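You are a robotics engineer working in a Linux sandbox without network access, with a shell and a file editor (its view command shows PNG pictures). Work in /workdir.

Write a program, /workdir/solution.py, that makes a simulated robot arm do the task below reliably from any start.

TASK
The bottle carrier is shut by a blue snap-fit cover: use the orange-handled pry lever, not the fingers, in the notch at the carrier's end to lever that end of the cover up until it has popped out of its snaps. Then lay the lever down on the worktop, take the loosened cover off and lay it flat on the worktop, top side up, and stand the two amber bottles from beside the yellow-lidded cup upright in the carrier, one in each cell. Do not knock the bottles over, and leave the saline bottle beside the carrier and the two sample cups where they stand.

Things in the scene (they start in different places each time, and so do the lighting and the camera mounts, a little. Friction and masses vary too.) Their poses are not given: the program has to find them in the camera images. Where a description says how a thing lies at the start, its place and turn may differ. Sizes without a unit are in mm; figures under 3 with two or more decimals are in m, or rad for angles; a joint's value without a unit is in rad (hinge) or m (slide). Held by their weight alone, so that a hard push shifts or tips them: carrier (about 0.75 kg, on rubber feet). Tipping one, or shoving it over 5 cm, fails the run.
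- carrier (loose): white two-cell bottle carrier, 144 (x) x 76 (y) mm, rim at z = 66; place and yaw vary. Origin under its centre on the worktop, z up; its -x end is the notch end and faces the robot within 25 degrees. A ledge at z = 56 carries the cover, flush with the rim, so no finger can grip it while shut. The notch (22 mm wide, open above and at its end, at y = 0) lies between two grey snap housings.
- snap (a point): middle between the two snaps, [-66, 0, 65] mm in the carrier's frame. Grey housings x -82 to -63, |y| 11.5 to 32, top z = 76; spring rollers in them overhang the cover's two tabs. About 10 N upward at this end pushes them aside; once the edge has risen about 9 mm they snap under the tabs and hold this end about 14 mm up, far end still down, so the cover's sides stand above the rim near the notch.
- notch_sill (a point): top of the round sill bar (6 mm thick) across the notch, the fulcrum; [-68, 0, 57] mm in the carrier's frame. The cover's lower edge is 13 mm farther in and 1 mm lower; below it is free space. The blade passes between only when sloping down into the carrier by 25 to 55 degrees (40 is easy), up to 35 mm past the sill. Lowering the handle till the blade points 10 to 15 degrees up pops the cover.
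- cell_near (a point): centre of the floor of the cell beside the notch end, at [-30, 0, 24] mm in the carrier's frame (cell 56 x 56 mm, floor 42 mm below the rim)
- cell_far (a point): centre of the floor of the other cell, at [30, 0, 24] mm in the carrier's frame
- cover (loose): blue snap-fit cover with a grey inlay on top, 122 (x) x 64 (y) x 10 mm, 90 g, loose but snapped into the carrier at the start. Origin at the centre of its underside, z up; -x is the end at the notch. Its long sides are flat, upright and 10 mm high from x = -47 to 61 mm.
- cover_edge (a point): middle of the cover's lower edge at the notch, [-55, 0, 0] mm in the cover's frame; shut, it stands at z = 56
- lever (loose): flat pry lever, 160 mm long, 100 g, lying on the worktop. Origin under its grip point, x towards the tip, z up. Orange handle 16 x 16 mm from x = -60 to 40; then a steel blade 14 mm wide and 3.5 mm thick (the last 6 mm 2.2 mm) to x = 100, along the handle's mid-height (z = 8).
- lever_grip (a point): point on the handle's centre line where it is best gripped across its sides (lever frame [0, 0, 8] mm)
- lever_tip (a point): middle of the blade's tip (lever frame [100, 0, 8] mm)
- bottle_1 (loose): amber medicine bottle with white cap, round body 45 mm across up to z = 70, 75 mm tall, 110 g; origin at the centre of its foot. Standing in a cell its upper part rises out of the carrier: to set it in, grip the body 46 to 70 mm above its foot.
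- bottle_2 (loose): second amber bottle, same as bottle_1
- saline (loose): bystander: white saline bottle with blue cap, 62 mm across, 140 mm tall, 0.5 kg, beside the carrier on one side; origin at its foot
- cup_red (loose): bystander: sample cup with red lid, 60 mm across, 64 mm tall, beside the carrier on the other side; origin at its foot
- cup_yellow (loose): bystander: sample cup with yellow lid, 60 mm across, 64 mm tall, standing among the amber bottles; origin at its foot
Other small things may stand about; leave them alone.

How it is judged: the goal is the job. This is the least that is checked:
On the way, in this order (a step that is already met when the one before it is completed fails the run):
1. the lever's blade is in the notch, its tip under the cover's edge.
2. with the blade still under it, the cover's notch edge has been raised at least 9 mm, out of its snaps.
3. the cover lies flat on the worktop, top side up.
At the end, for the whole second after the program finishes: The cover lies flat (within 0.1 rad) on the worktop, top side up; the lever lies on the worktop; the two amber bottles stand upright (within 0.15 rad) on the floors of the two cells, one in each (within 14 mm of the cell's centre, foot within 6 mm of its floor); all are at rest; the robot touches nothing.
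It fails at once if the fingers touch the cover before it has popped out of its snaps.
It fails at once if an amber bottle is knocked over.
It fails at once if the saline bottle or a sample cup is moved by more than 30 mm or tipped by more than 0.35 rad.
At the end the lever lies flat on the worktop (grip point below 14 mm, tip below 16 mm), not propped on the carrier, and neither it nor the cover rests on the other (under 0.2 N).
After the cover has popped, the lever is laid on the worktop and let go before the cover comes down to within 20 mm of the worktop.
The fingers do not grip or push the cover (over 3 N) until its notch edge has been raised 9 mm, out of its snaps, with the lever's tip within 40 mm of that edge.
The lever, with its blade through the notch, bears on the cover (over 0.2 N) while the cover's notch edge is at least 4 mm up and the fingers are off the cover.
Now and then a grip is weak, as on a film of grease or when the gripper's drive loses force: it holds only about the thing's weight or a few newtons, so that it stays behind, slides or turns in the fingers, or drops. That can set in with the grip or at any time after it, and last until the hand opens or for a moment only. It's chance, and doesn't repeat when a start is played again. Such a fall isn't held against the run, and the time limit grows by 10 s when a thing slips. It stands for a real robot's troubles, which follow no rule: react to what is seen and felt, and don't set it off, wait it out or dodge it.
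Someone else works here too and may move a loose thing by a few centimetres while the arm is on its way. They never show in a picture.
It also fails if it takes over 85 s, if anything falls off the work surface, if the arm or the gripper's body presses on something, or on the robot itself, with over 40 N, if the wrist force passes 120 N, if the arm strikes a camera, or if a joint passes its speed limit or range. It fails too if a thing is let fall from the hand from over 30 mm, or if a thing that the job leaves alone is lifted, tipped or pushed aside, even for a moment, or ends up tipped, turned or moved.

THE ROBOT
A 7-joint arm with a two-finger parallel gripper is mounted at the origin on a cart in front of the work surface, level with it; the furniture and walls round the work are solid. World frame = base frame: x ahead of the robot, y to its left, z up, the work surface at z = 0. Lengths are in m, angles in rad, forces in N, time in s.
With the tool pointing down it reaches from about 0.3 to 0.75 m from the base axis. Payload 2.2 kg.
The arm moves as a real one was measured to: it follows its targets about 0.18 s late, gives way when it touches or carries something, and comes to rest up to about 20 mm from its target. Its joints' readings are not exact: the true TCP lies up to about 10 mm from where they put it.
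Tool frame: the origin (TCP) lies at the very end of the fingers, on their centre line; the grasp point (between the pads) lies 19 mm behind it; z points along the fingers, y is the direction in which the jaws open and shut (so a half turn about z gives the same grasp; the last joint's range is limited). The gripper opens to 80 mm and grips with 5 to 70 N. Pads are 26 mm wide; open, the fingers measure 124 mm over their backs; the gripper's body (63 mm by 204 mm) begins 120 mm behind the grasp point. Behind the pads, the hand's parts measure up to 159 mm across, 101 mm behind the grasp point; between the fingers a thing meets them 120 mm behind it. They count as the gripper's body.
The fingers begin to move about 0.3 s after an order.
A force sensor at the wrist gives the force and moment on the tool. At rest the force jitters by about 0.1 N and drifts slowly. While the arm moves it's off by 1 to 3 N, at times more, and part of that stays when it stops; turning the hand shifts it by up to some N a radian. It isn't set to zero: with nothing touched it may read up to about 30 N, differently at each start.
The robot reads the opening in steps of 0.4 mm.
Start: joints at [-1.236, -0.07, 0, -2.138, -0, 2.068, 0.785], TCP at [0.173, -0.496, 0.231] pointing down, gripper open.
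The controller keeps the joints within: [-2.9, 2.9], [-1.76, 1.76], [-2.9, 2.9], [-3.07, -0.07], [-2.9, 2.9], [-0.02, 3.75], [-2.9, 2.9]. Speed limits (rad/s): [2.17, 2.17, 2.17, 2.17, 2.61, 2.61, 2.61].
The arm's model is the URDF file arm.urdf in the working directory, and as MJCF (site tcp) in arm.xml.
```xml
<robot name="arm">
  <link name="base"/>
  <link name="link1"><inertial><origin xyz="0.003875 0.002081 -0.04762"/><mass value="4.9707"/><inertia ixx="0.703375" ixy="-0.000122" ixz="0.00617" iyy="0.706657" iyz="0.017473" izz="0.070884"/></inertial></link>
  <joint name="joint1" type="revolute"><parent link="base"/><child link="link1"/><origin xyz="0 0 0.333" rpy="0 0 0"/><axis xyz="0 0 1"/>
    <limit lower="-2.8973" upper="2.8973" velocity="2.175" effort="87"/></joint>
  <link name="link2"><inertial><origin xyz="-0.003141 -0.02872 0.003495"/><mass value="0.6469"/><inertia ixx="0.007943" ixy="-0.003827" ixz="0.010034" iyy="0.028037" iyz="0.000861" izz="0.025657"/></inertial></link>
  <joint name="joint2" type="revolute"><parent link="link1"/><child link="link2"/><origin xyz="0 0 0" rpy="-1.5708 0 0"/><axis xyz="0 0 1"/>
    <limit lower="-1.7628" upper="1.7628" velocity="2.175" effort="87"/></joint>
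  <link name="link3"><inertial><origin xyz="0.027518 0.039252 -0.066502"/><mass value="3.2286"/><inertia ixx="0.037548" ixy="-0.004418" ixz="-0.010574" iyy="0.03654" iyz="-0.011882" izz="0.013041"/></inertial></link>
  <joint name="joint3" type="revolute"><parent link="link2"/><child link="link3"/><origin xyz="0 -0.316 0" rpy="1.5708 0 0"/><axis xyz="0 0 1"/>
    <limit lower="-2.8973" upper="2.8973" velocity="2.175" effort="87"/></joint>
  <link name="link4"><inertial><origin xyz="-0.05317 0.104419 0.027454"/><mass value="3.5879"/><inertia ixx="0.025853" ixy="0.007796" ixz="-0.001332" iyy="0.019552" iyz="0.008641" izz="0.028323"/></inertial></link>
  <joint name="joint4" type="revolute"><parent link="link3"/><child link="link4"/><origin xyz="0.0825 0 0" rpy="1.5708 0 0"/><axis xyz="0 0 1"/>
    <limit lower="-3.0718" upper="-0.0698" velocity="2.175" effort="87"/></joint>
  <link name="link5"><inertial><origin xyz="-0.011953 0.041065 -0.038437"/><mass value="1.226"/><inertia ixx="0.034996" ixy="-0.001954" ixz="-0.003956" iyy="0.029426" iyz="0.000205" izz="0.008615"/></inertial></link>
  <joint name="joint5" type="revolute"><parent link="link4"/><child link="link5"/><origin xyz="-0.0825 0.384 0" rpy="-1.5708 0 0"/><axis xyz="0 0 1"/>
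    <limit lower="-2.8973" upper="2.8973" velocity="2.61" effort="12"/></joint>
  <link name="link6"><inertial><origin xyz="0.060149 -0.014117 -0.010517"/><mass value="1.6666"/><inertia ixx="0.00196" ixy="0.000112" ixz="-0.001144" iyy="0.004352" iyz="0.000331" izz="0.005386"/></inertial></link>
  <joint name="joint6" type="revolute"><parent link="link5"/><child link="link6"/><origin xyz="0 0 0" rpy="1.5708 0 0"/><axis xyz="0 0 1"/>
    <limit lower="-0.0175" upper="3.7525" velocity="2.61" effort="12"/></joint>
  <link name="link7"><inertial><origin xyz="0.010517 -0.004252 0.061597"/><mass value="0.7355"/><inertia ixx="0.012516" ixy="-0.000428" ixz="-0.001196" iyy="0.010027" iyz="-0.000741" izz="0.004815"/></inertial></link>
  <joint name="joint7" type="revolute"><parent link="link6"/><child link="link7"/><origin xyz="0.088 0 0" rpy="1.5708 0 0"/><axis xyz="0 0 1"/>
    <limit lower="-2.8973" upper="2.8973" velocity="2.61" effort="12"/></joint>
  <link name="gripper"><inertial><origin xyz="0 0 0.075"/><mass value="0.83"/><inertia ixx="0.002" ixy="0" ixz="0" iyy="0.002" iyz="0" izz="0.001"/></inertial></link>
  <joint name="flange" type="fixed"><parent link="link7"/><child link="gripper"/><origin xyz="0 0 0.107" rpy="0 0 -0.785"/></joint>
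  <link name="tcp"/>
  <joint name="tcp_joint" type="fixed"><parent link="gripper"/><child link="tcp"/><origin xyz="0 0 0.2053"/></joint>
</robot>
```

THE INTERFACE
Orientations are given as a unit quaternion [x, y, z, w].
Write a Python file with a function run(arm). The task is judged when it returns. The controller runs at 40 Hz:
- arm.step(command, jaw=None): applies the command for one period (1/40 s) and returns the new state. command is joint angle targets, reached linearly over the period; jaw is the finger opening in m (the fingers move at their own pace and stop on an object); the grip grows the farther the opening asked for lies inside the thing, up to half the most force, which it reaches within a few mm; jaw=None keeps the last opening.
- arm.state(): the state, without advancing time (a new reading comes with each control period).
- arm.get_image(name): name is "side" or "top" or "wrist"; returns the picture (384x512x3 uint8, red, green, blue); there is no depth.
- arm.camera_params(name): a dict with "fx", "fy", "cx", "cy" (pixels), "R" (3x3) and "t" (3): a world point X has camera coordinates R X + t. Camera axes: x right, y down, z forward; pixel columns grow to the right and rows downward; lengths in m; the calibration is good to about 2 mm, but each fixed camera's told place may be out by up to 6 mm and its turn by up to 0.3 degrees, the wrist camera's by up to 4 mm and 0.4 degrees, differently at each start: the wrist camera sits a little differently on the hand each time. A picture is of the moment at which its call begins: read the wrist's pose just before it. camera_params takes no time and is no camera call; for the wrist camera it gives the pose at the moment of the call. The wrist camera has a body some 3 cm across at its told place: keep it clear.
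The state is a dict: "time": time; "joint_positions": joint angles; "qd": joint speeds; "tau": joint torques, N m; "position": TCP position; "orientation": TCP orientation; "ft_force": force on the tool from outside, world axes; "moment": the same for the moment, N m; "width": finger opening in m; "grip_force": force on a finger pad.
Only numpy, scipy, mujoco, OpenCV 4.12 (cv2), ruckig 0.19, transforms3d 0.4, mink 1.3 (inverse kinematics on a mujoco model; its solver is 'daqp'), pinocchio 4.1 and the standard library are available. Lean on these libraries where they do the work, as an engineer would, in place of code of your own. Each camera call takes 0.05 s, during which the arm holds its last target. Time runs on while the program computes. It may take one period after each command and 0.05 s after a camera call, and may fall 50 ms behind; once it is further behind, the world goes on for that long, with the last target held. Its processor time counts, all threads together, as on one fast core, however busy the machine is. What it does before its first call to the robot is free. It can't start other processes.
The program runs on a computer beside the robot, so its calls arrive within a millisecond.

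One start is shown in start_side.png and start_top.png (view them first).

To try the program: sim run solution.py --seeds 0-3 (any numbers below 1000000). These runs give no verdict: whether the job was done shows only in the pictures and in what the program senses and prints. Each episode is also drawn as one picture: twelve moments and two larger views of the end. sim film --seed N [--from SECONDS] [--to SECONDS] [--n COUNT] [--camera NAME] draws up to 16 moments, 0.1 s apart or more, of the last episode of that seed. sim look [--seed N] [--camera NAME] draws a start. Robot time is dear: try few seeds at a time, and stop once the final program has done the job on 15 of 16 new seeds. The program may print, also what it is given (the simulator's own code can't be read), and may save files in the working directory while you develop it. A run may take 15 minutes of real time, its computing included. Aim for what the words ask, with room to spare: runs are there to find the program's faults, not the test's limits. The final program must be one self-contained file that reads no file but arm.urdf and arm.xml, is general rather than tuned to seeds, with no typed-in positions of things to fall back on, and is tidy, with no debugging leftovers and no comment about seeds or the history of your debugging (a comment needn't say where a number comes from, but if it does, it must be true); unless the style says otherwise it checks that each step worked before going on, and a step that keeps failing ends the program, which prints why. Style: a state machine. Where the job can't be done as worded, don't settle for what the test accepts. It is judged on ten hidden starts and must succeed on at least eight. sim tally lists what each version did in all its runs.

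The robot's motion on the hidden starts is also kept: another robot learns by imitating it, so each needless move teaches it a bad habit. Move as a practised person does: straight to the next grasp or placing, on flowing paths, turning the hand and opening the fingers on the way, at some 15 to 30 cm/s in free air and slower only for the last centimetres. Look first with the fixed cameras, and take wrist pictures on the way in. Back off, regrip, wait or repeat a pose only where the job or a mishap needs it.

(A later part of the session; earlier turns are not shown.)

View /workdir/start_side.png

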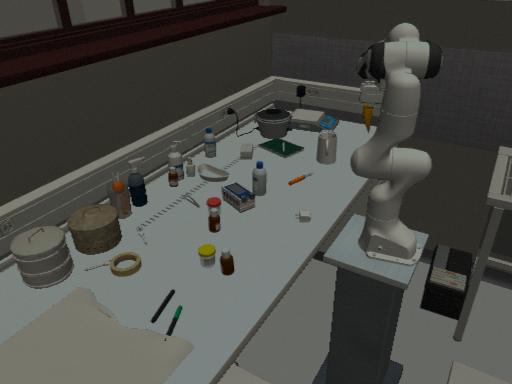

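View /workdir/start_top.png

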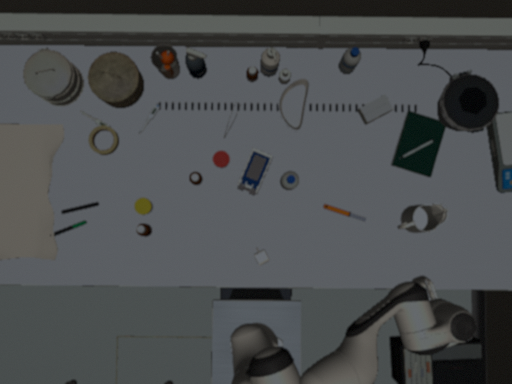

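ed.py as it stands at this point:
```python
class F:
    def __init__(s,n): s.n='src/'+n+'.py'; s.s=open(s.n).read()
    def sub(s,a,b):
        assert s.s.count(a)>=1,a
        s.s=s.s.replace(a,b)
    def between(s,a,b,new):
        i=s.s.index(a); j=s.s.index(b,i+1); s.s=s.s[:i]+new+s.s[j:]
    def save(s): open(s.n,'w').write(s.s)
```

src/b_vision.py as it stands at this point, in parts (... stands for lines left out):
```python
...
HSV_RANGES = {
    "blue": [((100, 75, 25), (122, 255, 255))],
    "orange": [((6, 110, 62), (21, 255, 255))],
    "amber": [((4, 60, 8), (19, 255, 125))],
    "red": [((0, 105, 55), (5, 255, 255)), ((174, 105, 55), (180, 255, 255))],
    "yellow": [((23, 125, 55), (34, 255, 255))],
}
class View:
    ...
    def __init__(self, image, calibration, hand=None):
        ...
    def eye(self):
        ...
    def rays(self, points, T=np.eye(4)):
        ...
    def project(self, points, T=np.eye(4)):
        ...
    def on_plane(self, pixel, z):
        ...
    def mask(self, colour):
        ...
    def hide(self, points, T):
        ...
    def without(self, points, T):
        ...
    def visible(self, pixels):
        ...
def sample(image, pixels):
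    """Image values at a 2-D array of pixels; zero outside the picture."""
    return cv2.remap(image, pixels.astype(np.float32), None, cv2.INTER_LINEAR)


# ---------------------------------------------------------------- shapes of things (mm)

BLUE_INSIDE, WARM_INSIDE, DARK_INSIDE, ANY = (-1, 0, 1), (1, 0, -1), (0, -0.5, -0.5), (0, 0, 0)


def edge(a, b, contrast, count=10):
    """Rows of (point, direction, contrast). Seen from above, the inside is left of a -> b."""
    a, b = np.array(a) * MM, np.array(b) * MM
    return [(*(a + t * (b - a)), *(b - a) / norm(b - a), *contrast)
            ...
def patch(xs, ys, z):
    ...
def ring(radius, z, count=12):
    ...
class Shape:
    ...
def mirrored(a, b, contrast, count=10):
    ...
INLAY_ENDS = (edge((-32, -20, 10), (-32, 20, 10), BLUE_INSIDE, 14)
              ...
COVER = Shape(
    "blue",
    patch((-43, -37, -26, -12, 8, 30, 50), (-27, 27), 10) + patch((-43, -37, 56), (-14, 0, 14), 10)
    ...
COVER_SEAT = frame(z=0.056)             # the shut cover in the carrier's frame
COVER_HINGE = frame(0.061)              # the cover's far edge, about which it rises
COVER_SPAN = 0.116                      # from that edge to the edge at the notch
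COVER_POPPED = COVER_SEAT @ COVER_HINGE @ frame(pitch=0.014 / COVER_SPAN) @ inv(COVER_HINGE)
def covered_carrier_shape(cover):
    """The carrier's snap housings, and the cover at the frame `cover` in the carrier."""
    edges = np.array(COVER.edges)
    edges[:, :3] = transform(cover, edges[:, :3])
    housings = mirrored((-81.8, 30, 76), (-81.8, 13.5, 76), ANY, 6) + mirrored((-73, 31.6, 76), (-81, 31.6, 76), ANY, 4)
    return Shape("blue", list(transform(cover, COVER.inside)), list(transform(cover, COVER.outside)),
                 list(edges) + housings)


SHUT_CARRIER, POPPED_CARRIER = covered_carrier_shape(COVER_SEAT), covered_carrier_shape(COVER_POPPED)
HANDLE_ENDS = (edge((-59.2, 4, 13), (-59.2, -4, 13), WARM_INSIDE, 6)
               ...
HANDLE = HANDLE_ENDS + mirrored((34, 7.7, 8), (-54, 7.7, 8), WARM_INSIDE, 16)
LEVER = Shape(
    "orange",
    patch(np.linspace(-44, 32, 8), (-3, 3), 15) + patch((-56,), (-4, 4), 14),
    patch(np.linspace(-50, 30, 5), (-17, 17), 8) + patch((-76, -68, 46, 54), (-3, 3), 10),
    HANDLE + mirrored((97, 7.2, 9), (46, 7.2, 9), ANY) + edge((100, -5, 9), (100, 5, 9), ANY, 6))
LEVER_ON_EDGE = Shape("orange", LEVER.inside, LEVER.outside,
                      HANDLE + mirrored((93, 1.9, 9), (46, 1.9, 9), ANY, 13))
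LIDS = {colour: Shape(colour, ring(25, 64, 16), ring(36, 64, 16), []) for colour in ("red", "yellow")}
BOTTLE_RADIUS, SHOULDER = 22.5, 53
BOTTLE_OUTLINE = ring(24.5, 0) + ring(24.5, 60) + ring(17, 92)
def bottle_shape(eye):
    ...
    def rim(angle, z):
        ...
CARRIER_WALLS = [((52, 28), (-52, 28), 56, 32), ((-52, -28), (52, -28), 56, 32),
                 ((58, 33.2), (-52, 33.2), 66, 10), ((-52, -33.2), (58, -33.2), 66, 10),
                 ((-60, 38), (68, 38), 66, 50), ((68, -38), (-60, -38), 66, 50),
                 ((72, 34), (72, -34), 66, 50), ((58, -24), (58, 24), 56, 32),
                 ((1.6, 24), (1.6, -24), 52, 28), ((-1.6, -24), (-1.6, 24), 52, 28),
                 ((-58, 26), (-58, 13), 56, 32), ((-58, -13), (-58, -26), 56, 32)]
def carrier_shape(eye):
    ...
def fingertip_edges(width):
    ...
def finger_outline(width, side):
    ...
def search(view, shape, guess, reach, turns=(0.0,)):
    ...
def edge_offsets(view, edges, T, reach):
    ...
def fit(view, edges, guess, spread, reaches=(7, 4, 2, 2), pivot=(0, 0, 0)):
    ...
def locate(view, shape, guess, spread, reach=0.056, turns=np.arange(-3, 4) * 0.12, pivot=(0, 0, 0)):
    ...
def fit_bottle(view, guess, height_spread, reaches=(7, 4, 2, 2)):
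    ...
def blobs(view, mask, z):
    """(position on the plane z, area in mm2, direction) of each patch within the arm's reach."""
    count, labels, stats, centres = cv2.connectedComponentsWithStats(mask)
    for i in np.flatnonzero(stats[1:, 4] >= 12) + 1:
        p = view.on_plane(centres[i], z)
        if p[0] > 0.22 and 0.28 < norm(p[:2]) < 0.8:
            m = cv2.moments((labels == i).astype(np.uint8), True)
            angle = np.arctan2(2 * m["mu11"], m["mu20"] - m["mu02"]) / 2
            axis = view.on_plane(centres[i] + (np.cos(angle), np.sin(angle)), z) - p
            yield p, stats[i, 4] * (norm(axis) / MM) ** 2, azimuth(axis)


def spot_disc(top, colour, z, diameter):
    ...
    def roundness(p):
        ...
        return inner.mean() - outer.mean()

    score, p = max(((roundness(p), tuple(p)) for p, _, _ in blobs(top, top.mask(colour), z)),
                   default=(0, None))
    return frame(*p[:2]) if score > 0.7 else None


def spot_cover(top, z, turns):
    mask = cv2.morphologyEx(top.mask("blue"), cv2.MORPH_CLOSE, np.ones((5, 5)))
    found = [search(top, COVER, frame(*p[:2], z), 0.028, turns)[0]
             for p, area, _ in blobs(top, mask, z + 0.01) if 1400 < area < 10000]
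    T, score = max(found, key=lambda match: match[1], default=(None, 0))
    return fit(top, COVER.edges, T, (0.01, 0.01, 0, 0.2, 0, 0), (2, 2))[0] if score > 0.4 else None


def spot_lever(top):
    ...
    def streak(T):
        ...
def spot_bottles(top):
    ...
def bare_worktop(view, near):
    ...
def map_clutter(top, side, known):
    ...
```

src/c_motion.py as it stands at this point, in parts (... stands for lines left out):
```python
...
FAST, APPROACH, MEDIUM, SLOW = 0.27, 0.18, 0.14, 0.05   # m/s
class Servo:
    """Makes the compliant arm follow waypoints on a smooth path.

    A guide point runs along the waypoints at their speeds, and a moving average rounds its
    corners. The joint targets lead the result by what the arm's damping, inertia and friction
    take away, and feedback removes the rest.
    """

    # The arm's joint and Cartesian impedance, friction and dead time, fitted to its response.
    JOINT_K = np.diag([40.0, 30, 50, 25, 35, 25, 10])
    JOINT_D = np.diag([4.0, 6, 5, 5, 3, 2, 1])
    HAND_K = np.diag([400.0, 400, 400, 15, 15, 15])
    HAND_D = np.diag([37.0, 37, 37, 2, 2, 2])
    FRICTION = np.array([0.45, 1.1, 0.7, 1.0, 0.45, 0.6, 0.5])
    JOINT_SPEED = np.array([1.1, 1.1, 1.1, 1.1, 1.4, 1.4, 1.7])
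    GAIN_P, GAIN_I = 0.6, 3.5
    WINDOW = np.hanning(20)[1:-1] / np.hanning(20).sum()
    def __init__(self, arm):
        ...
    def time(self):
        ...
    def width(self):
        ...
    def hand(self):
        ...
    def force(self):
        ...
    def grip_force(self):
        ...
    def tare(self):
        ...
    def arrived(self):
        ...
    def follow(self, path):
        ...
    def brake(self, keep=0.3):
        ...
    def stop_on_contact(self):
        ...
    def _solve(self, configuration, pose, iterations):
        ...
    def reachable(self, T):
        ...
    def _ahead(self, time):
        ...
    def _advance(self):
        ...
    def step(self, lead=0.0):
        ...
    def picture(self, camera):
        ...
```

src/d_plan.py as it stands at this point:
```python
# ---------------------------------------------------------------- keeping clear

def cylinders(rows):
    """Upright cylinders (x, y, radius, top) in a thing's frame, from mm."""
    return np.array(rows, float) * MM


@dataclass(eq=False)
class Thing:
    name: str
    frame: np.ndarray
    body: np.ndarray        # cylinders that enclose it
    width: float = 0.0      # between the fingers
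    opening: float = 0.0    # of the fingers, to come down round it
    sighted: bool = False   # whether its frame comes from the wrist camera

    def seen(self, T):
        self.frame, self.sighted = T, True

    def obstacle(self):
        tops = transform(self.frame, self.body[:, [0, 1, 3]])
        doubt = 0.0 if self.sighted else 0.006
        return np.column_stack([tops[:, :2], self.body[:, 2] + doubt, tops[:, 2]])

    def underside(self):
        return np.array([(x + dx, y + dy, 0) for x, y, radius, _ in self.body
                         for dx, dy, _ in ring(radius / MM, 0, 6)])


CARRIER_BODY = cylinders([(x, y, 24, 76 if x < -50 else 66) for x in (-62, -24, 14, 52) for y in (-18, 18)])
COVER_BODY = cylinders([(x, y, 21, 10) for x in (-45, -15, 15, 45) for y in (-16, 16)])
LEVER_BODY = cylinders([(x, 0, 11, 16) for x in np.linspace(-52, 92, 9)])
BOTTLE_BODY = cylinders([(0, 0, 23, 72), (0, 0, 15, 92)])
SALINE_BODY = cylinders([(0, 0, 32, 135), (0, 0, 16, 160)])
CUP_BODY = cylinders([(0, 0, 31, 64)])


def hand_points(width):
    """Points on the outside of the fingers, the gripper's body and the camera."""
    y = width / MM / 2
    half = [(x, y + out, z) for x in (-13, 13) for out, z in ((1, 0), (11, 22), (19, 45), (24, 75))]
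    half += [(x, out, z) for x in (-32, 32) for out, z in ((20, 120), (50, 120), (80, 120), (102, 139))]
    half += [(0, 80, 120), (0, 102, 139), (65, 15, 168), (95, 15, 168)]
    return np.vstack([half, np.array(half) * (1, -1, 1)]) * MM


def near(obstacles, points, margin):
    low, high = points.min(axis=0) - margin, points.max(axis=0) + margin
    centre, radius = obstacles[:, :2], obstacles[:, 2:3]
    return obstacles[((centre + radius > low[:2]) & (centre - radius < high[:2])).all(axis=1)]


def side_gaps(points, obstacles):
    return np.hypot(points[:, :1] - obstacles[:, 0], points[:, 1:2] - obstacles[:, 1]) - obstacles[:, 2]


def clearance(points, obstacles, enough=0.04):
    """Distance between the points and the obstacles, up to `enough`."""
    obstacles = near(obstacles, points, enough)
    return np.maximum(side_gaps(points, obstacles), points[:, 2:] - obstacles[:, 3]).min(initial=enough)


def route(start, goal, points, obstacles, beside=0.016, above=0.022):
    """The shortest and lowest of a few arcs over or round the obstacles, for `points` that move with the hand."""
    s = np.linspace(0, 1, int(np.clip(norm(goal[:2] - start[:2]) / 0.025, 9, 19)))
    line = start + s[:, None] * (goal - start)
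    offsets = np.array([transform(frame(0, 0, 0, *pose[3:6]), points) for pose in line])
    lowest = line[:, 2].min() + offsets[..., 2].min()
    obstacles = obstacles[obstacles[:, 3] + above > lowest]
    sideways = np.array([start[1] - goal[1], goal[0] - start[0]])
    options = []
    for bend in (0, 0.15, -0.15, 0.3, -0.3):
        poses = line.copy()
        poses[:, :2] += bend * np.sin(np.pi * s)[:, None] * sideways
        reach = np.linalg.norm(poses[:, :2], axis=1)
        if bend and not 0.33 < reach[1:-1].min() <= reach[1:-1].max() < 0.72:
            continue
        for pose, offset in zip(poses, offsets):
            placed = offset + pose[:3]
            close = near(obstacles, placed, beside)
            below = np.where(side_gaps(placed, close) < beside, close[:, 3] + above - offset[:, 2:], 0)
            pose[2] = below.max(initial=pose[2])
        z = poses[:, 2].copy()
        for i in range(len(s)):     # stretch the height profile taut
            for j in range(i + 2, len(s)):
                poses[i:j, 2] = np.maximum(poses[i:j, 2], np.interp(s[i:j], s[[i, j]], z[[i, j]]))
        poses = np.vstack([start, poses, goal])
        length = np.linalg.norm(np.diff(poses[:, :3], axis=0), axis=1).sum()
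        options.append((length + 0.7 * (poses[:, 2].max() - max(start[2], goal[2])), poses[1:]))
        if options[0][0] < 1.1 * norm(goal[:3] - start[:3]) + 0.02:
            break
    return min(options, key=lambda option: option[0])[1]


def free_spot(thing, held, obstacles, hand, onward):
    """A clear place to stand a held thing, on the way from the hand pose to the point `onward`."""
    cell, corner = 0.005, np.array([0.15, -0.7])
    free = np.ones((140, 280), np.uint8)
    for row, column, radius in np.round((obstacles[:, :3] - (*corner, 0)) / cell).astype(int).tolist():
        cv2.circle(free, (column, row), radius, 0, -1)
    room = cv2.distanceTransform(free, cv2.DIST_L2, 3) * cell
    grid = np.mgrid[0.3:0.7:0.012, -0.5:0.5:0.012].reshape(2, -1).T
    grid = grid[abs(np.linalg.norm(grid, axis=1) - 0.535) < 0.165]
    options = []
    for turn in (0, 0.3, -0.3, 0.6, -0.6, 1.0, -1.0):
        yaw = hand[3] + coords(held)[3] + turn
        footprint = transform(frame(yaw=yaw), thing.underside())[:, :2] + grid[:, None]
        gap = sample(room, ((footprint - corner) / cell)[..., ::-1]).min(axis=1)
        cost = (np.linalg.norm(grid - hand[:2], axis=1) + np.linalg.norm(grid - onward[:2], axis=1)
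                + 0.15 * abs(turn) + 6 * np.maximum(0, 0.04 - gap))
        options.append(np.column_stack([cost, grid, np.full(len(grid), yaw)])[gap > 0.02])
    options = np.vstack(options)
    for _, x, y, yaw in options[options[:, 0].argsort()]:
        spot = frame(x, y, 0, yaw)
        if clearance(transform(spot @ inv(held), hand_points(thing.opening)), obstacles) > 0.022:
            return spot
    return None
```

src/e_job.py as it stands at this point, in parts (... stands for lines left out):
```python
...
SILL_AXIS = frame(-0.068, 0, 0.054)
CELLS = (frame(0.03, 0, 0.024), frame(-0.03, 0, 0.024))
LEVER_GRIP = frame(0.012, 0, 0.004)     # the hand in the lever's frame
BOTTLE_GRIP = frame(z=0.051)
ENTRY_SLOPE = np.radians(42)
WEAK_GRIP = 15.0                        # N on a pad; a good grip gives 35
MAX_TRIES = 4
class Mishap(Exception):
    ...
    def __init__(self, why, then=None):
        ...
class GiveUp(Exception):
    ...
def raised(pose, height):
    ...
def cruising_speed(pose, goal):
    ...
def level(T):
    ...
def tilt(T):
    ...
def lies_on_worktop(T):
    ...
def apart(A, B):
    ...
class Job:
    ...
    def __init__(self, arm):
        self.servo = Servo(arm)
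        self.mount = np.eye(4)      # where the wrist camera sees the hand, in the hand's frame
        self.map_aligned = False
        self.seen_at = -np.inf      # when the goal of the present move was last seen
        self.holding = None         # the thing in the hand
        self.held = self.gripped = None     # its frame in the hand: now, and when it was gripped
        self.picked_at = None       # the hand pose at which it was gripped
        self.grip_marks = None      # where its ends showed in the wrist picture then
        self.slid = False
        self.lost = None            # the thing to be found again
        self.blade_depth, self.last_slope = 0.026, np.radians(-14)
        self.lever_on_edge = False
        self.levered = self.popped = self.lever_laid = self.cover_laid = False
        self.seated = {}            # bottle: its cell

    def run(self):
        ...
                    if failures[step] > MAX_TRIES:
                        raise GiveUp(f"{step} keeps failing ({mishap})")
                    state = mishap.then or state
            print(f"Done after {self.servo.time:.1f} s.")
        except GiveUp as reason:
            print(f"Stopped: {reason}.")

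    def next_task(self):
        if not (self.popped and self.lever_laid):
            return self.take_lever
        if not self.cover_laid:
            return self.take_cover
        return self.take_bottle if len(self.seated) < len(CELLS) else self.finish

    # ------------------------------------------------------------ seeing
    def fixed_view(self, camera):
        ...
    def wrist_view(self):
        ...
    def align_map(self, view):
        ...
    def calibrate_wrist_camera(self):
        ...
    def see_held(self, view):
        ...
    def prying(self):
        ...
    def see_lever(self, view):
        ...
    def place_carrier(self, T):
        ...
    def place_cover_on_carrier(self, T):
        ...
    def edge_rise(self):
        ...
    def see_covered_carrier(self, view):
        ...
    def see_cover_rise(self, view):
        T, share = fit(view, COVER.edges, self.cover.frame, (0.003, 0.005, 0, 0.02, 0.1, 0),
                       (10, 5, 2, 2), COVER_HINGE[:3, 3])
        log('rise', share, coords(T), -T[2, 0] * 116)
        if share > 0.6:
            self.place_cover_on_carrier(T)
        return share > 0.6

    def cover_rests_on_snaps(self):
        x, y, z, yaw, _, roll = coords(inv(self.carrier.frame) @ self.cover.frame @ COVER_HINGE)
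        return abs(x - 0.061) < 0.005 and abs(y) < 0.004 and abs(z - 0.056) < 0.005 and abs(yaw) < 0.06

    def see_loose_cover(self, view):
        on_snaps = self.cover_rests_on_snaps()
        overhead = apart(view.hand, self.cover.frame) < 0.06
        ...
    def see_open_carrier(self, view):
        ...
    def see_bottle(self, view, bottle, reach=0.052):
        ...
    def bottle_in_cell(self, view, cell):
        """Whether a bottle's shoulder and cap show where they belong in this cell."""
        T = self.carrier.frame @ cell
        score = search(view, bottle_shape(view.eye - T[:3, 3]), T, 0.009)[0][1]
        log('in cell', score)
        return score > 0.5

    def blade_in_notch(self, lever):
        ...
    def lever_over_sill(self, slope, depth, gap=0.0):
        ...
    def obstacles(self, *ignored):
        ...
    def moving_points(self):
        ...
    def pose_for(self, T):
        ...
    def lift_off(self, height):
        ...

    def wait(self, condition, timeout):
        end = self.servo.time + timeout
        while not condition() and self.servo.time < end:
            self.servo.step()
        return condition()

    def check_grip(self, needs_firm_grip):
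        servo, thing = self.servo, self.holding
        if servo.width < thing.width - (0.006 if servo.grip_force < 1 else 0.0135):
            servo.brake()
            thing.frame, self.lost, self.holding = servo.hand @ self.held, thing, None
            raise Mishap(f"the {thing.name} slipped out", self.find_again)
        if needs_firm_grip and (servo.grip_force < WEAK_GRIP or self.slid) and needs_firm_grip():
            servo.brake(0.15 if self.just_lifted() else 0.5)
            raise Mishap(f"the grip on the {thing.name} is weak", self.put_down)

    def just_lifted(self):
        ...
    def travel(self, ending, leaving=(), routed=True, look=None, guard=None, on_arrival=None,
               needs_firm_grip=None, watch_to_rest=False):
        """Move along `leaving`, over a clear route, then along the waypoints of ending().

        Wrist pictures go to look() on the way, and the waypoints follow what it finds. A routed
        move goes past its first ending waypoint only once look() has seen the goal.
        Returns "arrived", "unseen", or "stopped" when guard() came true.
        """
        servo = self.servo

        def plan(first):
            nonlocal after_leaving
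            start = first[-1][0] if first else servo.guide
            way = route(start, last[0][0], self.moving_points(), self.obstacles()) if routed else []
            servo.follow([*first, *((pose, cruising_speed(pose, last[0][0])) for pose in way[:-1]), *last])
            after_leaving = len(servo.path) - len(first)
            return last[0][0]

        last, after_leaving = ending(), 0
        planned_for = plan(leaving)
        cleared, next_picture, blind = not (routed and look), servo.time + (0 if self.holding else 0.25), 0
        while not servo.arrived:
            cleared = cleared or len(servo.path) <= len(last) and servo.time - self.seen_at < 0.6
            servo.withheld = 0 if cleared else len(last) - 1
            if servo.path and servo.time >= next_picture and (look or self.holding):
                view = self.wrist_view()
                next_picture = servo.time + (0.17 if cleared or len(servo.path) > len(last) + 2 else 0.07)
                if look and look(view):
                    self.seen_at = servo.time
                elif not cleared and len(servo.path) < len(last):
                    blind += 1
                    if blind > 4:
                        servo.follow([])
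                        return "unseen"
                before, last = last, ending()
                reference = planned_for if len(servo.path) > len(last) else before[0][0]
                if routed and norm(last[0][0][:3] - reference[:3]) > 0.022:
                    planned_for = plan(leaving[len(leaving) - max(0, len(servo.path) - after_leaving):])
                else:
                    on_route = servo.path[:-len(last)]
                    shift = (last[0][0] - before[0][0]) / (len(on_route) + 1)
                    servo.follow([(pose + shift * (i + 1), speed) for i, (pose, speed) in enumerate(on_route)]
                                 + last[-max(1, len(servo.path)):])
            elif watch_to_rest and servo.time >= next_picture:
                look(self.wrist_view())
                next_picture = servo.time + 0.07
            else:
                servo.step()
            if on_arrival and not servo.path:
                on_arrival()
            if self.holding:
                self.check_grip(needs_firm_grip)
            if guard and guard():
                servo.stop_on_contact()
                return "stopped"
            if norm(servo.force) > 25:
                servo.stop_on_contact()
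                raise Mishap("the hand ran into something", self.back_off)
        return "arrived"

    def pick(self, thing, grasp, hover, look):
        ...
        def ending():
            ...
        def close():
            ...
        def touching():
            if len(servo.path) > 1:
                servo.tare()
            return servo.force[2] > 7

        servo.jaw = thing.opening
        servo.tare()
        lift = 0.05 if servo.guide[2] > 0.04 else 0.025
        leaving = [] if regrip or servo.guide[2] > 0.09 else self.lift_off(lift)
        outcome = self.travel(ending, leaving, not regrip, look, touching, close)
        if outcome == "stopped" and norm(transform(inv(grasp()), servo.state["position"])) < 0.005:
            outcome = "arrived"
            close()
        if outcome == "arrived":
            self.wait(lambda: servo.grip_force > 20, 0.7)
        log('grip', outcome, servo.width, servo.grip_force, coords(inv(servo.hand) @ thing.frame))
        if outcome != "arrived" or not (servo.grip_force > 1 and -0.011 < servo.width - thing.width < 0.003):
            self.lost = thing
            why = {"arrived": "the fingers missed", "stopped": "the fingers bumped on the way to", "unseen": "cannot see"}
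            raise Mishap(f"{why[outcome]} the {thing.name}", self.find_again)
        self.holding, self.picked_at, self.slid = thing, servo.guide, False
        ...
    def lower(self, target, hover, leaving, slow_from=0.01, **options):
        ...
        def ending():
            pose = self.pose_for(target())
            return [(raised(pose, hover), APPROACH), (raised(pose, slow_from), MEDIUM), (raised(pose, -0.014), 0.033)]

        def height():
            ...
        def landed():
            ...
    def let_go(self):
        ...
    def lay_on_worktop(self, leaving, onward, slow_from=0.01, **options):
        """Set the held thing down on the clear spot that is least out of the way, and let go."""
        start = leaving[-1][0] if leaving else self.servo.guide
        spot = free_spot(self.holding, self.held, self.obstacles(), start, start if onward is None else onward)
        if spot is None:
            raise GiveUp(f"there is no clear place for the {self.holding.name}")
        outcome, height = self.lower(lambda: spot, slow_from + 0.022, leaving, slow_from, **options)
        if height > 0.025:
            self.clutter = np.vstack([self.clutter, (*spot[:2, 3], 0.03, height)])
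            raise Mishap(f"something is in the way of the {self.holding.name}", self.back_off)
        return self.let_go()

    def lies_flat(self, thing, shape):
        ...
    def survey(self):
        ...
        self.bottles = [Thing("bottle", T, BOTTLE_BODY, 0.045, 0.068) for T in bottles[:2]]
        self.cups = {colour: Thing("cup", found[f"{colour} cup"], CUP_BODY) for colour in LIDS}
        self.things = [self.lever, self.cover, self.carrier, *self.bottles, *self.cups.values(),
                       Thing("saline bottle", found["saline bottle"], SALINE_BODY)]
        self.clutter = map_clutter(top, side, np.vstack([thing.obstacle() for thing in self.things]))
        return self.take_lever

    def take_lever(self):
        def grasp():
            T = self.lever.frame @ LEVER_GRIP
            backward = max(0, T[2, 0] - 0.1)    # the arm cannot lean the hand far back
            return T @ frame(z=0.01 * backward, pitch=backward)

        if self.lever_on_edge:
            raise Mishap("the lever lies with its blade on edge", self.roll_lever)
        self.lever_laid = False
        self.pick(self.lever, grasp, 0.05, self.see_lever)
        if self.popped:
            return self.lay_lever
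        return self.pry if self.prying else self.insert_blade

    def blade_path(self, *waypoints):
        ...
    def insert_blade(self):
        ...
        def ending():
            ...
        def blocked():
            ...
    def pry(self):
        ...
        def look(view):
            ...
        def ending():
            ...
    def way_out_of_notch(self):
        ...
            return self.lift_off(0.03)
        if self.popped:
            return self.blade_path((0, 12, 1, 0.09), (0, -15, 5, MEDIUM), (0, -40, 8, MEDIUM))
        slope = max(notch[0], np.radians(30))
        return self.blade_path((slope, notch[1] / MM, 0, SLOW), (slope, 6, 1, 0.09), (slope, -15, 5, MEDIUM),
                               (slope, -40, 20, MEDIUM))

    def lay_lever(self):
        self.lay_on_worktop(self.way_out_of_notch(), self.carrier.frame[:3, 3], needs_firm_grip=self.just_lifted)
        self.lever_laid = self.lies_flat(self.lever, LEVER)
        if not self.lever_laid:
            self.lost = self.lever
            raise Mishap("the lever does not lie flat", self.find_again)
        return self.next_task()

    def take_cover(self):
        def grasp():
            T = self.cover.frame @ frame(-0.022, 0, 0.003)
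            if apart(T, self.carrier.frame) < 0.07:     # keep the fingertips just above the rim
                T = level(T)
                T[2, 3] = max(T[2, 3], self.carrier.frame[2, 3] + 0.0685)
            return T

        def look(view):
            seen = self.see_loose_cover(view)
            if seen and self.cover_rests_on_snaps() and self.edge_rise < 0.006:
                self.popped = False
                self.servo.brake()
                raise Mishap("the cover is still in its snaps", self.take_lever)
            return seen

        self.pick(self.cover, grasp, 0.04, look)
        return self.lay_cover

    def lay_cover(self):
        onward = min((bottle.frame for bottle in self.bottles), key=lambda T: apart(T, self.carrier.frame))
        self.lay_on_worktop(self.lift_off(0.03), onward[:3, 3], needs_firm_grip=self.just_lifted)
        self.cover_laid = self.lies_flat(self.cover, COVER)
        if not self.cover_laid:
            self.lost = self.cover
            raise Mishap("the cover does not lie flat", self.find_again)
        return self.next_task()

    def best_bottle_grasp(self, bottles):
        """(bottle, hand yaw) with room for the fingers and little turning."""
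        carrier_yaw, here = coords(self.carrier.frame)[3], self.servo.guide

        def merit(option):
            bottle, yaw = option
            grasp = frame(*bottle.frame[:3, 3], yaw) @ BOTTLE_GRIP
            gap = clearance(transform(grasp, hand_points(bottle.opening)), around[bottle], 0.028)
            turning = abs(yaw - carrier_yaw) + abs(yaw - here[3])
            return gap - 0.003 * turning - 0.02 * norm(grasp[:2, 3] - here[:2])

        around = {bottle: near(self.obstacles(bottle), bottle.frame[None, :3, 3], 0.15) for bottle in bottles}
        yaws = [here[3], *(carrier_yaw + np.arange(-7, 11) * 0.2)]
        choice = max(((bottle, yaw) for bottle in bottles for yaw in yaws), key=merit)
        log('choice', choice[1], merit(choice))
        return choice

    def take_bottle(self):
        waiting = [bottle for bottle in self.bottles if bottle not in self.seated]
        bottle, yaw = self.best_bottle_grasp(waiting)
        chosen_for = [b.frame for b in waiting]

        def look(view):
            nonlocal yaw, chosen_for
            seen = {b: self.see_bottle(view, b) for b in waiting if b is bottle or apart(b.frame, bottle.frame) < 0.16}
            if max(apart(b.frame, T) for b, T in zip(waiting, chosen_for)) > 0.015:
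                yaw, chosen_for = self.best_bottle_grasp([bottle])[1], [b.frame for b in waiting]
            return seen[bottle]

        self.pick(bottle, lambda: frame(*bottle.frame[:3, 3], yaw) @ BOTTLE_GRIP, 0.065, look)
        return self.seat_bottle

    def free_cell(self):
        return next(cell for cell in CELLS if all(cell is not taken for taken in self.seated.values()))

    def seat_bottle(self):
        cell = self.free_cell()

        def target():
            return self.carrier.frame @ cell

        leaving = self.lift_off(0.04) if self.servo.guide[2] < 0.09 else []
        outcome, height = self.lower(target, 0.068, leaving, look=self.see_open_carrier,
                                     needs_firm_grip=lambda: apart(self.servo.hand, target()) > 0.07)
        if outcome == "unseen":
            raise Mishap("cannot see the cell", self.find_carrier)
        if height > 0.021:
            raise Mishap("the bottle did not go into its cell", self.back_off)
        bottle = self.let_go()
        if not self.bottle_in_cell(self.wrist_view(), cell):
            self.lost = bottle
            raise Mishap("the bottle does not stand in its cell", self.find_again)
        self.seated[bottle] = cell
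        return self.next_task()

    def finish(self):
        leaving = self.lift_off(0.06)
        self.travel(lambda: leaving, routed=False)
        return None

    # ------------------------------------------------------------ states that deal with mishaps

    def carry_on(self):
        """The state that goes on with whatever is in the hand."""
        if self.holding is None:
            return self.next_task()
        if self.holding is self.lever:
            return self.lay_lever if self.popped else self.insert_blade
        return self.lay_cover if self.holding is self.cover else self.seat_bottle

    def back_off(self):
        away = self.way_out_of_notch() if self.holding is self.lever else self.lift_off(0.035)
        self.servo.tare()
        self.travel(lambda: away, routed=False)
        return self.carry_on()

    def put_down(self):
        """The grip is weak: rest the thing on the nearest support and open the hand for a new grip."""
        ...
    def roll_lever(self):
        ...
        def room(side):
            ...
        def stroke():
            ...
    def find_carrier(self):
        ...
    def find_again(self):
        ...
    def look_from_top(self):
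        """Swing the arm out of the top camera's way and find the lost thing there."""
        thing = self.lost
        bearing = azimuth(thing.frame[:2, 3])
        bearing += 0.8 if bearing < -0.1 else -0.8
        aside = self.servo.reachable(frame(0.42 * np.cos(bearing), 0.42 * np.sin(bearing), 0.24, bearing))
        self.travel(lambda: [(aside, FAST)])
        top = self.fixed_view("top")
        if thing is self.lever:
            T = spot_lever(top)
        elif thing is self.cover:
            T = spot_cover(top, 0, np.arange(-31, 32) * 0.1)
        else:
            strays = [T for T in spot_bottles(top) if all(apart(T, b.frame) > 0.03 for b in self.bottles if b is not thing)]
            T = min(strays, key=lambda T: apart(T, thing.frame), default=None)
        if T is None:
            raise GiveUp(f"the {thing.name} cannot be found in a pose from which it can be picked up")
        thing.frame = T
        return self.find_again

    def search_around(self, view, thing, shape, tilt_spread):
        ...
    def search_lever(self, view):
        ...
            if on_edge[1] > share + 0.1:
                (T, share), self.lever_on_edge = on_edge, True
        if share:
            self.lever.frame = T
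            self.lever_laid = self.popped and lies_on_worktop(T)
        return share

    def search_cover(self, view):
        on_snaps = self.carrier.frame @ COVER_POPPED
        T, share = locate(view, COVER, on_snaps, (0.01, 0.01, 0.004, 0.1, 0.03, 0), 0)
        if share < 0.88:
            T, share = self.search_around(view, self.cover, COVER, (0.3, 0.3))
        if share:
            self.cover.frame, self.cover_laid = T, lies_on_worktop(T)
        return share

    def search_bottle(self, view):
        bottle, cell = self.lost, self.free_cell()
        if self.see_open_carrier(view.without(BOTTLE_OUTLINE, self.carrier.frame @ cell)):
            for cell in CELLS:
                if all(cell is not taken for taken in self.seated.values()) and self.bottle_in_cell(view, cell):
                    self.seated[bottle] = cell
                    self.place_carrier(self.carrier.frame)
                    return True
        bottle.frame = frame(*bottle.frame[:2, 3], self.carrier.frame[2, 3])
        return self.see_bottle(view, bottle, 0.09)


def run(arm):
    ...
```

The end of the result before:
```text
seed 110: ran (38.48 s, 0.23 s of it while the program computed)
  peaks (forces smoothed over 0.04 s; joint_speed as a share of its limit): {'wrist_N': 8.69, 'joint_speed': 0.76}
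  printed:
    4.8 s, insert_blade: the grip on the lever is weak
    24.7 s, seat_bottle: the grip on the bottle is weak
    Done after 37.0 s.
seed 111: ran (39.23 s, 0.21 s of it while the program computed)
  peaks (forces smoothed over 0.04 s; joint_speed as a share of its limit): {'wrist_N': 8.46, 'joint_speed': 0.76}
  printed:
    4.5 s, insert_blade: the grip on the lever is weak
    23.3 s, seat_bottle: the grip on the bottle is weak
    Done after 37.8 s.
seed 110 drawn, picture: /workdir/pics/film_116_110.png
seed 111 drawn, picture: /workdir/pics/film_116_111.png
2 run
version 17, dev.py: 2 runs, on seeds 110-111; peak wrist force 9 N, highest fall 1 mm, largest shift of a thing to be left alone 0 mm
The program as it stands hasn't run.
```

```bash
cd /workdir && python - <<'E'
from ed import F
f=F('b_vision')
f.sub("    count, labels, stats, centres =","    _, labels, stats, centres =")
f.sub('''    housings = mirrored((-81.8, 30, 76), (-81.8, 13.5, 76), ANY, 6) + mirrored((-73, 31.6, 76), (-81, 31.6, 76), ANY, 4)
''','''    housings = (mirrored((-81.8, 30, 76), (-81.8, 13.5, 76), ANY, 6)
                + mirrored((-73, 31.6, 76), (-81, 31.6, 76), ANY, 4))
''')
f.sub("BLUE_INSIDE, WARM_INSIDE,","# The contrast across an edge: weights on red, green and blue, inside minus outside.\nBLUE_INSIDE, WARM_INSIDE,")
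f.sub("def spot_cover(top, z, turns):\n",'def spot_cover(top, z, turns):\n    """The frame of the cover, whose underside is at height z."""\n')
f.save()
f=F('c_motion')
f.sub("# The arm's joint and Cartesian impedance, friction and dead time, fitted to its response.","# Model of the arm's joint and Cartesian impedance and of its friction.")
f.save()
f=F('d_plan')
f.sub('"""The shortest and lowest of a few arcs over or round the obstacles, for `points` that move with the hand."""','"""The shortest and lowest of a few arcs over or round the obstacles; `points` move with the hand."""')
f.sub("def near(obstacles, points, margin):\n",'def near(obstacles, points, margin):\n    """The obstacles within `margin` of the points\' bounding box."""\n')
f.sub("class Thing:\n",'class Thing:\n    """Something on the worktop whose place is tracked."""\n')
f.save()
f=F('e_job')
f.sub("        self.mount = np.eye(4) ","        self.lever = self.cover = self.carrier = self.clutter = None\n        self.bottles, self.cups, self.things = [], {}, []\n        self.mount = np.eye(4) ")
f.sub('''            why = {"arrived": "the fingers missed", "stopped": "the fingers bumped on the way to", "unseen": "cannot see"}
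''','''            why = {"arrived": "the fingers missed", "stopped": "the fingers bumped on the way to",
                   "unseen": "cannot see"}
''')
f.sub('''            strays = [T for T in spot_bottles(top) if all(apart(T, b.frame) > 0.03 for b in self.bottles if b is not thing)]
''','''            other = next(bottle for bottle in self.bottles if bottle is not thing)
            strays = [T for T in spot_bottles(top) if apart(T, other.frame) > 0.03]
''')
f.sub('''            return [(raised(pose, hover), APPROACH), (raised(pose, slow_from), MEDIUM), (raised(pose, -0.014), 0.033)]
''','''            return [(raised(pose, hover), APPROACH), (raised(pose, slow_from), MEDIUM),
                    (raised(pose, -0.014), 0.033)]
''')
f.sub('''            seen = {b: self.see_bottle(view, b) for b in waiting if b is bottle or apart(b.frame, bottle.frame) < 0.16}
''','''            seen = {b: self.see_bottle(view, b) for b in waiting if apart(b.frame, bottle.frame) < 0.16}
''')
f.sub('''    def free_cell(self):
        return next(cell for cell in CELLS if all(cell is not taken for taken in self.seated.values()))
''','''    def free_cells(self):
        return [cell for cell in CELLS if all(cell is not taken for taken in self.seated.values())]
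''')
f.sub("        cell = self.free_cell()\n","        cell = self.free_cells()[0]\n")
f.between("    def search_bottle(self, view):","                    self.seated[bottle] = cell\n                    self.place","""    def search_bottle(self, view):
        \"\"\"Look for the bottle in the free cells, then on the worktop.\"\"\"
        bottle, cells = self.lost, self.free_cells()
        if self.see_open_carrier(view.without(BOTTLE_OUTLINE, self.carrier.frame @ cells[0])):
            for cell in cells:
                if self.bottle_in_cell(view, cell):
""")
f.sub("                    return True\n        bottle.frame","                    return 1.0\n        bottle.frame")
f.sub("        return self.see_bottle(view, bottle, 0.09)","        return float(self.see_bottle(view, bottle, 0.09))")
f.sub("    def search_cover(self, view):\n",'    def search_cover(self, view):\n        """Look for the cover on its snaps, then round about."""\n')
f.sub('''        choice = max(((bottle, yaw) for bottle in bottles for yaw in yaws), key=merit)
        log('choice', choice[1], merit(choice))
        return choice''','''        return max(((bottle, yaw) for bottle in bottles for yaw in yaws), key=merit)''')
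f.sub('''        score = search(view, bottle_shape(view.eye - T[:3, 3]), T, 0.009)[0][1]
        log('in cell', score)
        return score > 0.5''','''        return search(view, bottle_shape(view.eye - T[:3, 3]), T, 0.009)[0][1] > 0.5''')
f.sub('''        move goes past its first ending waypoint only once look() has seen the goal.
''','''        move goes past its first ending waypoint only once look() has seen the goal; with
        `watch_to_rest` the pictures go on while the arm settles. A weak grip breaks the move off
        while needs_firm_grip() is true.
''')
f.sub("    def cover_rests_on_snaps(self):\n        x, y, z, yaw, _, roll = coords(inv(self.carrier.frame) @ self.cover.frame @ COVER_HINGE)","    def cover_rests_on_snaps(self):\n        x, y, z, yaw = coords(inv(self.carrier.frame) @ self.cover.frame @ COVER_HINGE)[:4]")
f.sub("    def take_lever(self):\n",'    def take_lever(self):\n        """Grip the handle across its sides."""\n')
f.sub("    def lay_lever(self):\n",'    def lay_lever(self):\n        """Draw the blade out and lay the lever down near the carrier."""\n')
f.sub("    def take_cover(self):\n",'    def take_cover(self):\n        """Grip the cover by its long sides, where they stand above the rim."""\n')
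f.sub("    def lay_cover(self):\n",'    def lay_cover(self):\n        """Lay the cover down on the way to the bottles."""\n')
f.sub("    def take_bottle(self):\n",'    def take_bottle(self):\n        """Grip a bottle by the top of its body."""\n')
f.sub("    def seat_bottle(self):\n",'    def seat_bottle(self):\n        """Stand the bottle in a free cell, the far one first."""\n')
f.sub("    def finish(self):\n",'    def finish(self):\n        """Lift the hand clear."""\n')
f.sub("    def back_off(self):\n",'    def back_off(self):\n        """Draw back from whatever was touched, for another try."""\n')
f.sub("    def next_task(self):\n",'    def next_task(self):\n        """The state that starts on what is left to do, with an empty hand."""\n')
f.sub("    def check_grip(self, needs_firm_grip):\n",'    def check_grip(self, needs_firm_grip):\n        """Raise a Mishap if the held thing is gone, or is held too weakly to go on."""\n')
f.save()
E
cat > build.sh <<'E'
cat src/[a-e]_*.py | grep -v "^ *log(" > solution.py
E
sh build.sh; wc -l solution.py; awk 'length>120{print FILENAME": "FNR": "length}' solution.py; grep -n -i "log\b\|seed\|debug" solution.py; python -m pyflakes solution.py 2>&1 | head; python - <<'E'
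import ast,re,collections
src=open('solution.py').read(); t=ast.parse(src)
names=collections.Counter(re.findall(r'\w+',src))
for n in ast.walk(t):
    if isinstance(n,(ast.FunctionDef,ast.ClassDef)) and names[n.name]<2: print('unused def',n.name)
    if isinstance(n,ast.FunctionDef):
        st={x.id for x in ast.walk(n) if isinstance(x,ast.Name) and isinstance(x.ctx,ast.Store)}|{a.arg for a in n.args.args}
        ld={x.id for x in ast.walk(n) if isinstance(x,ast.Name) and isinstance(x.ctx,ast.Load)}
        u=st-ld-{'_','self'}
        if u: print(n.name,u)
for n in t.body:
    if isinstance(n,ast.Assign):
        for x in ast.walk(n.targets[0]):
            if isinstance(x,ast.Name) and names[x.id]<2: print('unused',x.id)
for a in set(re.findall(r'self\.(\w+)',src)):
    if names[a]<2: print('attr',a)
E
sed -n '/^# -* the job/,/def fixed_view/p' solution.py; sed -n '/def roll_lever/,$p' solution.py
```

```text
1574 solution.py
lay_on_worktop {'outcome'}
plan {'after_leaving'}
look {'yaw'}
# ---------------------------------------------------------------- the job

SILL_AXIS = frame(-0.068, 0, 0.054)
CELLS = (frame(0.03, 0, 0.024), frame(-0.03, 0, 0.024))
LEVER_GRIP = frame(0.012, 0, 0.004)     # the hand in the lever's frame
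BOTTLE_GRIP = frame(z=0.051)
ENTRY_SLOPE = np.radians(42)
WEAK_GRIP = 15.0                        # N on a pad; a good grip gives 35
MAX_TRIES = 4


class Mishap(Exception):
    """A step did not work; `then` is the state that deals with it."""

    def __init__(self, why, then=None):
        super().__init__(why)
        self.then = then


class GiveUp(Exception):
    """The job cannot go on."""


def raised(pose, height):
    return pose + np.eye(7)[2] * height


def cruising_speed(pose, goal):
    return float(np.interp(norm(pose[:3] - goal[:3]), (0.01, 0.06), (APPROACH, FAST)))


def level(T):
    return frame(*coords(T)[:4])


def tilt(T):
    return np.arccos(min(1.0, T[2, 2]))


def lies_on_worktop(T):
    return T[2, 3] < 0.008 and tilt(T) < 0.08


def apart(A, B):
    """Horizontal distance between two frames."""
    return norm(A[:2, 3] - B[:2, 3])


class Job:
    """The state machine. Each state is a method that returns the next state or raises Mishap."""

    def __init__(self, arm):
        self.servo = Servo(arm)
        self.lever = self.cover = self.carrier = self.clutter = None
        self.bottles, self.cups, self.things = [], {}, []
        self.mount = np.eye(4)      # where the wrist camera sees the hand, in the hand's frame
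        self.map_aligned = False
        self.seen_at = -np.inf      # when the goal of the present move was last seen
        self.holding = None         # the thing in the hand
        self.held = self.gripped = None     # its frame in the hand: now, and when it was gripped
        self.picked_at = None       # the hand pose at which it was gripped
        self.grip_marks = None      # where its ends showed in the wrist picture then
        self.slid = False
        self.lost = None            # the thing to be found again
        self.blade_depth, self.last_slope = 0.026, np.radians(-14)
        self.lever_on_edge = False
        self.levered = self.popped = self.lever_laid = self.cover_laid = False
        self.seated = {}            # bottle: its cell

    def run(self):
        state, failures = self.survey, Counter()
        try:
            while state:
                try:
                    state = state()
                except Mishap as mishap:
                    step = state.__name__
                    print(f"{self.servo.time:.1f} s, {step}: {mishap}")
                    failures[step] += 1
                    if failures[step] > MAX_TRIES:
                        raise GiveUp(f"{step} keeps failing ({mishap})")
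                    state = mishap.then or state
            print(f"Done after {self.servo.time:.1f} s.")
        except GiveUp as reason:
            print(f"Stopped: {reason}.")

    def next_task(self):
        """The state that starts on what is left to do, with an empty hand."""
        if not (self.popped and self.lever_laid):
            return self.take_lever
        if not self.cover_laid:
            return self.take_cover
        return self.take_bottle if len(self.seated) < len(CELLS) else self.finish

    # ------------------------------------------------------------ seeing

    def fixed_view(self, camera):
    def roll_lever(self):
        """Press the closed fingertips on the handle's edge and roll it over, to the side with more room."""
        def room(side):
            lane = transform(self.lever.frame, patch((-60, -20, 20, 60, 100), [35 * side], 0))
            return clearance(lane, self.obstacles(self.lever))

        def stroke():
            return [(self.servo.reachable(self.lever.frame @ frame(0, side * y * MM, z * MM)), speed)
                    for y, z, speed in ((7, 50, APPROACH), (7, 28, MEDIUM), (7, 11, 0.035), (32, 9, SLOW),
                                        (36, 30, MEDIUM), (16, 70, MEDIUM))]

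        side = max((-1, 1), key=room)
        self.servo.jaw = 0.0
        self.servo.tare()
        self.travel(stroke, look=lambda view: len(self.servo.path) > 3 and self.see_lever(view))
        self.lever.frame = self.lever.frame @ frame(y=side * 0.016)
        self.lost = self.lever
        return self.find_again

    def find_carrier(self):
        """Look at the carrier from straight above."""
        overhead = self.servo.reachable(self.carrier.frame @ frame(-0.04, 0, 0.2))
        self.travel(lambda: [(overhead, FAST)])
        view = self.wrist_view()
        if not (self.see_open_carrier(view) if self.cover_laid else self.see_covered_carrier(view)):
            raise Mishap("cannot find the carrier")
        return self.carry_on()

    def find_again(self):
        """Open the hand and look for the lost thing from here, from higher up, then with the top camera."""
        servo, thing = self.servo, self.lost
        servo.jaw = thing.opening
        self.wait(lambda: servo.width > thing.width + 0.012 and servo.arrived, 1.2)
        search_for = {self.lever: self.search_lever, self.cover: self.search_cover}.get(thing, self.search_bottle)
        if apart(servo.hand, thing.frame) > 0.15 or search_for(self.wrist_view()) < 0.85:
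            overhead = np.array([*thing.frame[:2, 3], 0.19, servo.guide[3], 0, 0, servo.guide[6]])
            self.travel(lambda: [(overhead, FAST)], self.lift_off(0.03) if servo.guide[2] < 0.09 else [])
            if search_for(self.wrist_view()) < 0.75:
                raise Mishap(f"cannot make out the {thing.name}; it may have turned over", self.look_from_top)
        self.seen_at = servo.time
        return self.next_task()

    def look_from_top(self):
        """Swing the arm out of the top camera's way and find the lost thing there."""
        thing = self.lost
        bearing = azimuth(thing.frame[:2, 3])
        bearing += 0.8 if bearing < -0.1 else -0.8
        aside = self.servo.reachable(frame(0.42 * np.cos(bearing), 0.42 * np.sin(bearing), 0.24, bearing))
        self.travel(lambda: [(aside, FAST)])
        top = self.fixed_view("top")
        if thing is self.lever:
            T = spot_lever(top)
        elif thing is self.cover:
            T = spot_cover(top, 0, np.arange(-31, 32) * 0.1)
        else:
            other = next(bottle for bottle in self.bottles if bottle is not thing)
            strays = [T for T in spot_bottles(top) if apart(T, other.frame) > 0.03]
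            T = min(strays, key=lambda T: apart(T, thing.frame), default=None)
        if T is None:
            raise GiveUp(f"the {thing.name} cannot be found in a pose from which it can be picked up")
        thing.frame = T
        return self.find_again

    def search_around(self, view, thing, shape, tilt_spread):
        """(frame, share) of a dropped thing that lies on the worktop, or else leans on something."""
        x, y, _, yaw = coords(thing.frame)[:4]
        turns = np.arange(-7, 8) * 0.2
        best = locate(view, shape, frame(x, y, 0, yaw), (0.02, 0.02, 0.005, 0.3, 0, 0), 0.1, turns)
        for z in (0.008, 0.035, 0.064):
            if tilt_spread and best[1] < 0.88:
                other = locate(view, shape, frame(x, y, z, yaw), (0.02, 0.02, 0.02, 0.3, *tilt_spread), 0.1, turns)
                best = other if other[1] > best[1] + 0.04 else best
        return best

    def search_lever(self, view):
        """Look for the lever in the notch, then round about; returns how well it was made out."""
        T, share, self.lever_on_edge = None, 0.0, False
        if apart(self.lever.frame, self.carrier.frame) < 0.2:
            if self.levered and not self.popped:
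                self.see_covered_carrier(view)
            guesses = (self.lever_over_sill(slope, self.blade_depth) for slope in np.radians((30, 16, 0, -18)))
            T, share = max((locate(view, LEVER, guess, (0.01, 0.005, 0.001, 0.1, 0.2, 0), 0, pivot=(0.075, 0, 0.006))
                            for guess in guesses), key=lambda result: result[1])
            share = 1.0 if share and self.blade_in_notch(T) else 0.0
        if not share:
            T, share = self.search_around(view, self.lever, LEVER, (0.3, 0))
        if share < 0.85:
            on_edge = self.search_around(view, self.lever, LEVER_ON_EDGE, None)
            if on_edge[1] > share + 0.1:
                (T, share), self.lever_on_edge = on_edge, True
        if share:
            self.lever.frame = T
            self.lever_laid = self.popped and lies_on_worktop(T)
        return share

    def search_cover(self, view):
        """Look for the cover on its snaps, then round about."""
        on_snaps = self.carrier.frame @ COVER_POPPED
        T, share = locate(view, COVER, on_snaps, (0.01, 0.01, 0.004, 0.1, 0.03, 0), 0)
        if share < 0.88:
            T, share = self.search_around(view, self.cover, COVER, (0.3, 0.3))
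        if share:
            self.cover.frame, self.cover_laid = T, lies_on_worktop(T)
        return share

    def search_bottle(self, view):
        """Look for the bottle in the free cells, then on the worktop."""
        bottle, cells = self.lost, self.free_cells()
        if self.see_open_carrier(view.without(BOTTLE_OUTLINE, self.carrier.frame @ cells[0])):
            for cell in cells:
                if self.bottle_in_cell(view, cell):
                    self.seated[bottle] = cell
                    self.place_carrier(self.carrier.frame)
                    return 1.0
        bottle.frame = frame(*bottle.frame[:2, 3], self.carrier.frame[2, 3])
        return float(self.see_bottle(view, bottle, 0.09))


def run(arm):
    Job(arm).run()
```

```bash
cd /workdir && sed -i 's/        outcome, height = self.lower(lambda: spot/        _, height = self.lower(lambda: spot/' src/e_job.py && sh build.sh && md5sum solution.py && sim run solution.py --seeds 200-203
```

```text
31863ee04aa1f21f06f5dd566af816ab  solution.py
seed 200: ran (32.46 s, 0.08 s of it while the program computed)
  peaks (forces smoothed over 0.04 s; joint_speed as a share of its limit): {'wrist_N': 9.3, 'joint_speed': 0.49}
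  printed:
    25.4 s, seat_bottle: the grip on the bottle is weak
    Done after 31.2 s.
seed 201: ran (31.85 s, 0.07 s of it while the program computed)
  peaks (forces smoothed over 0.04 s; joint_speed as a share of its limit): {'wrist_N': 7.84, 'joint_speed': 0.65}
  printed:
    Done after 30.6 s.
seed 202: ran (28.82 s, 0.09 s of it while the program computed)
  peaks (forces smoothed over 0.04 s; joint_speed as a share of its limit): {'wrist_N': 6.14, 'joint_speed': 0.71}
  printed:
    Done after 27.5 s.
seed 203: ran (30.32 s, 0.09 s of it while the program computed)
  peaks (forces smoothed over 0.04 s; joint_speed as a share of its limit): {'wrist_N': 8.89, 'joint_speed': 0.75}; upsets: ['lever was moved 23 mm at 2.1 s']
  printed:
    Done after 29.0 s.
seed 200 drawn, picture: /workdir/pics/film_120_200.png
seed 201 drawn, picture: /workdir/pics/film_120_201.png
seed 202 drawn, picture: /workdir/pics/film_120_202.png
seed 203 drawn, picture: /workdir/pics/film_120_203.png
4 run
```

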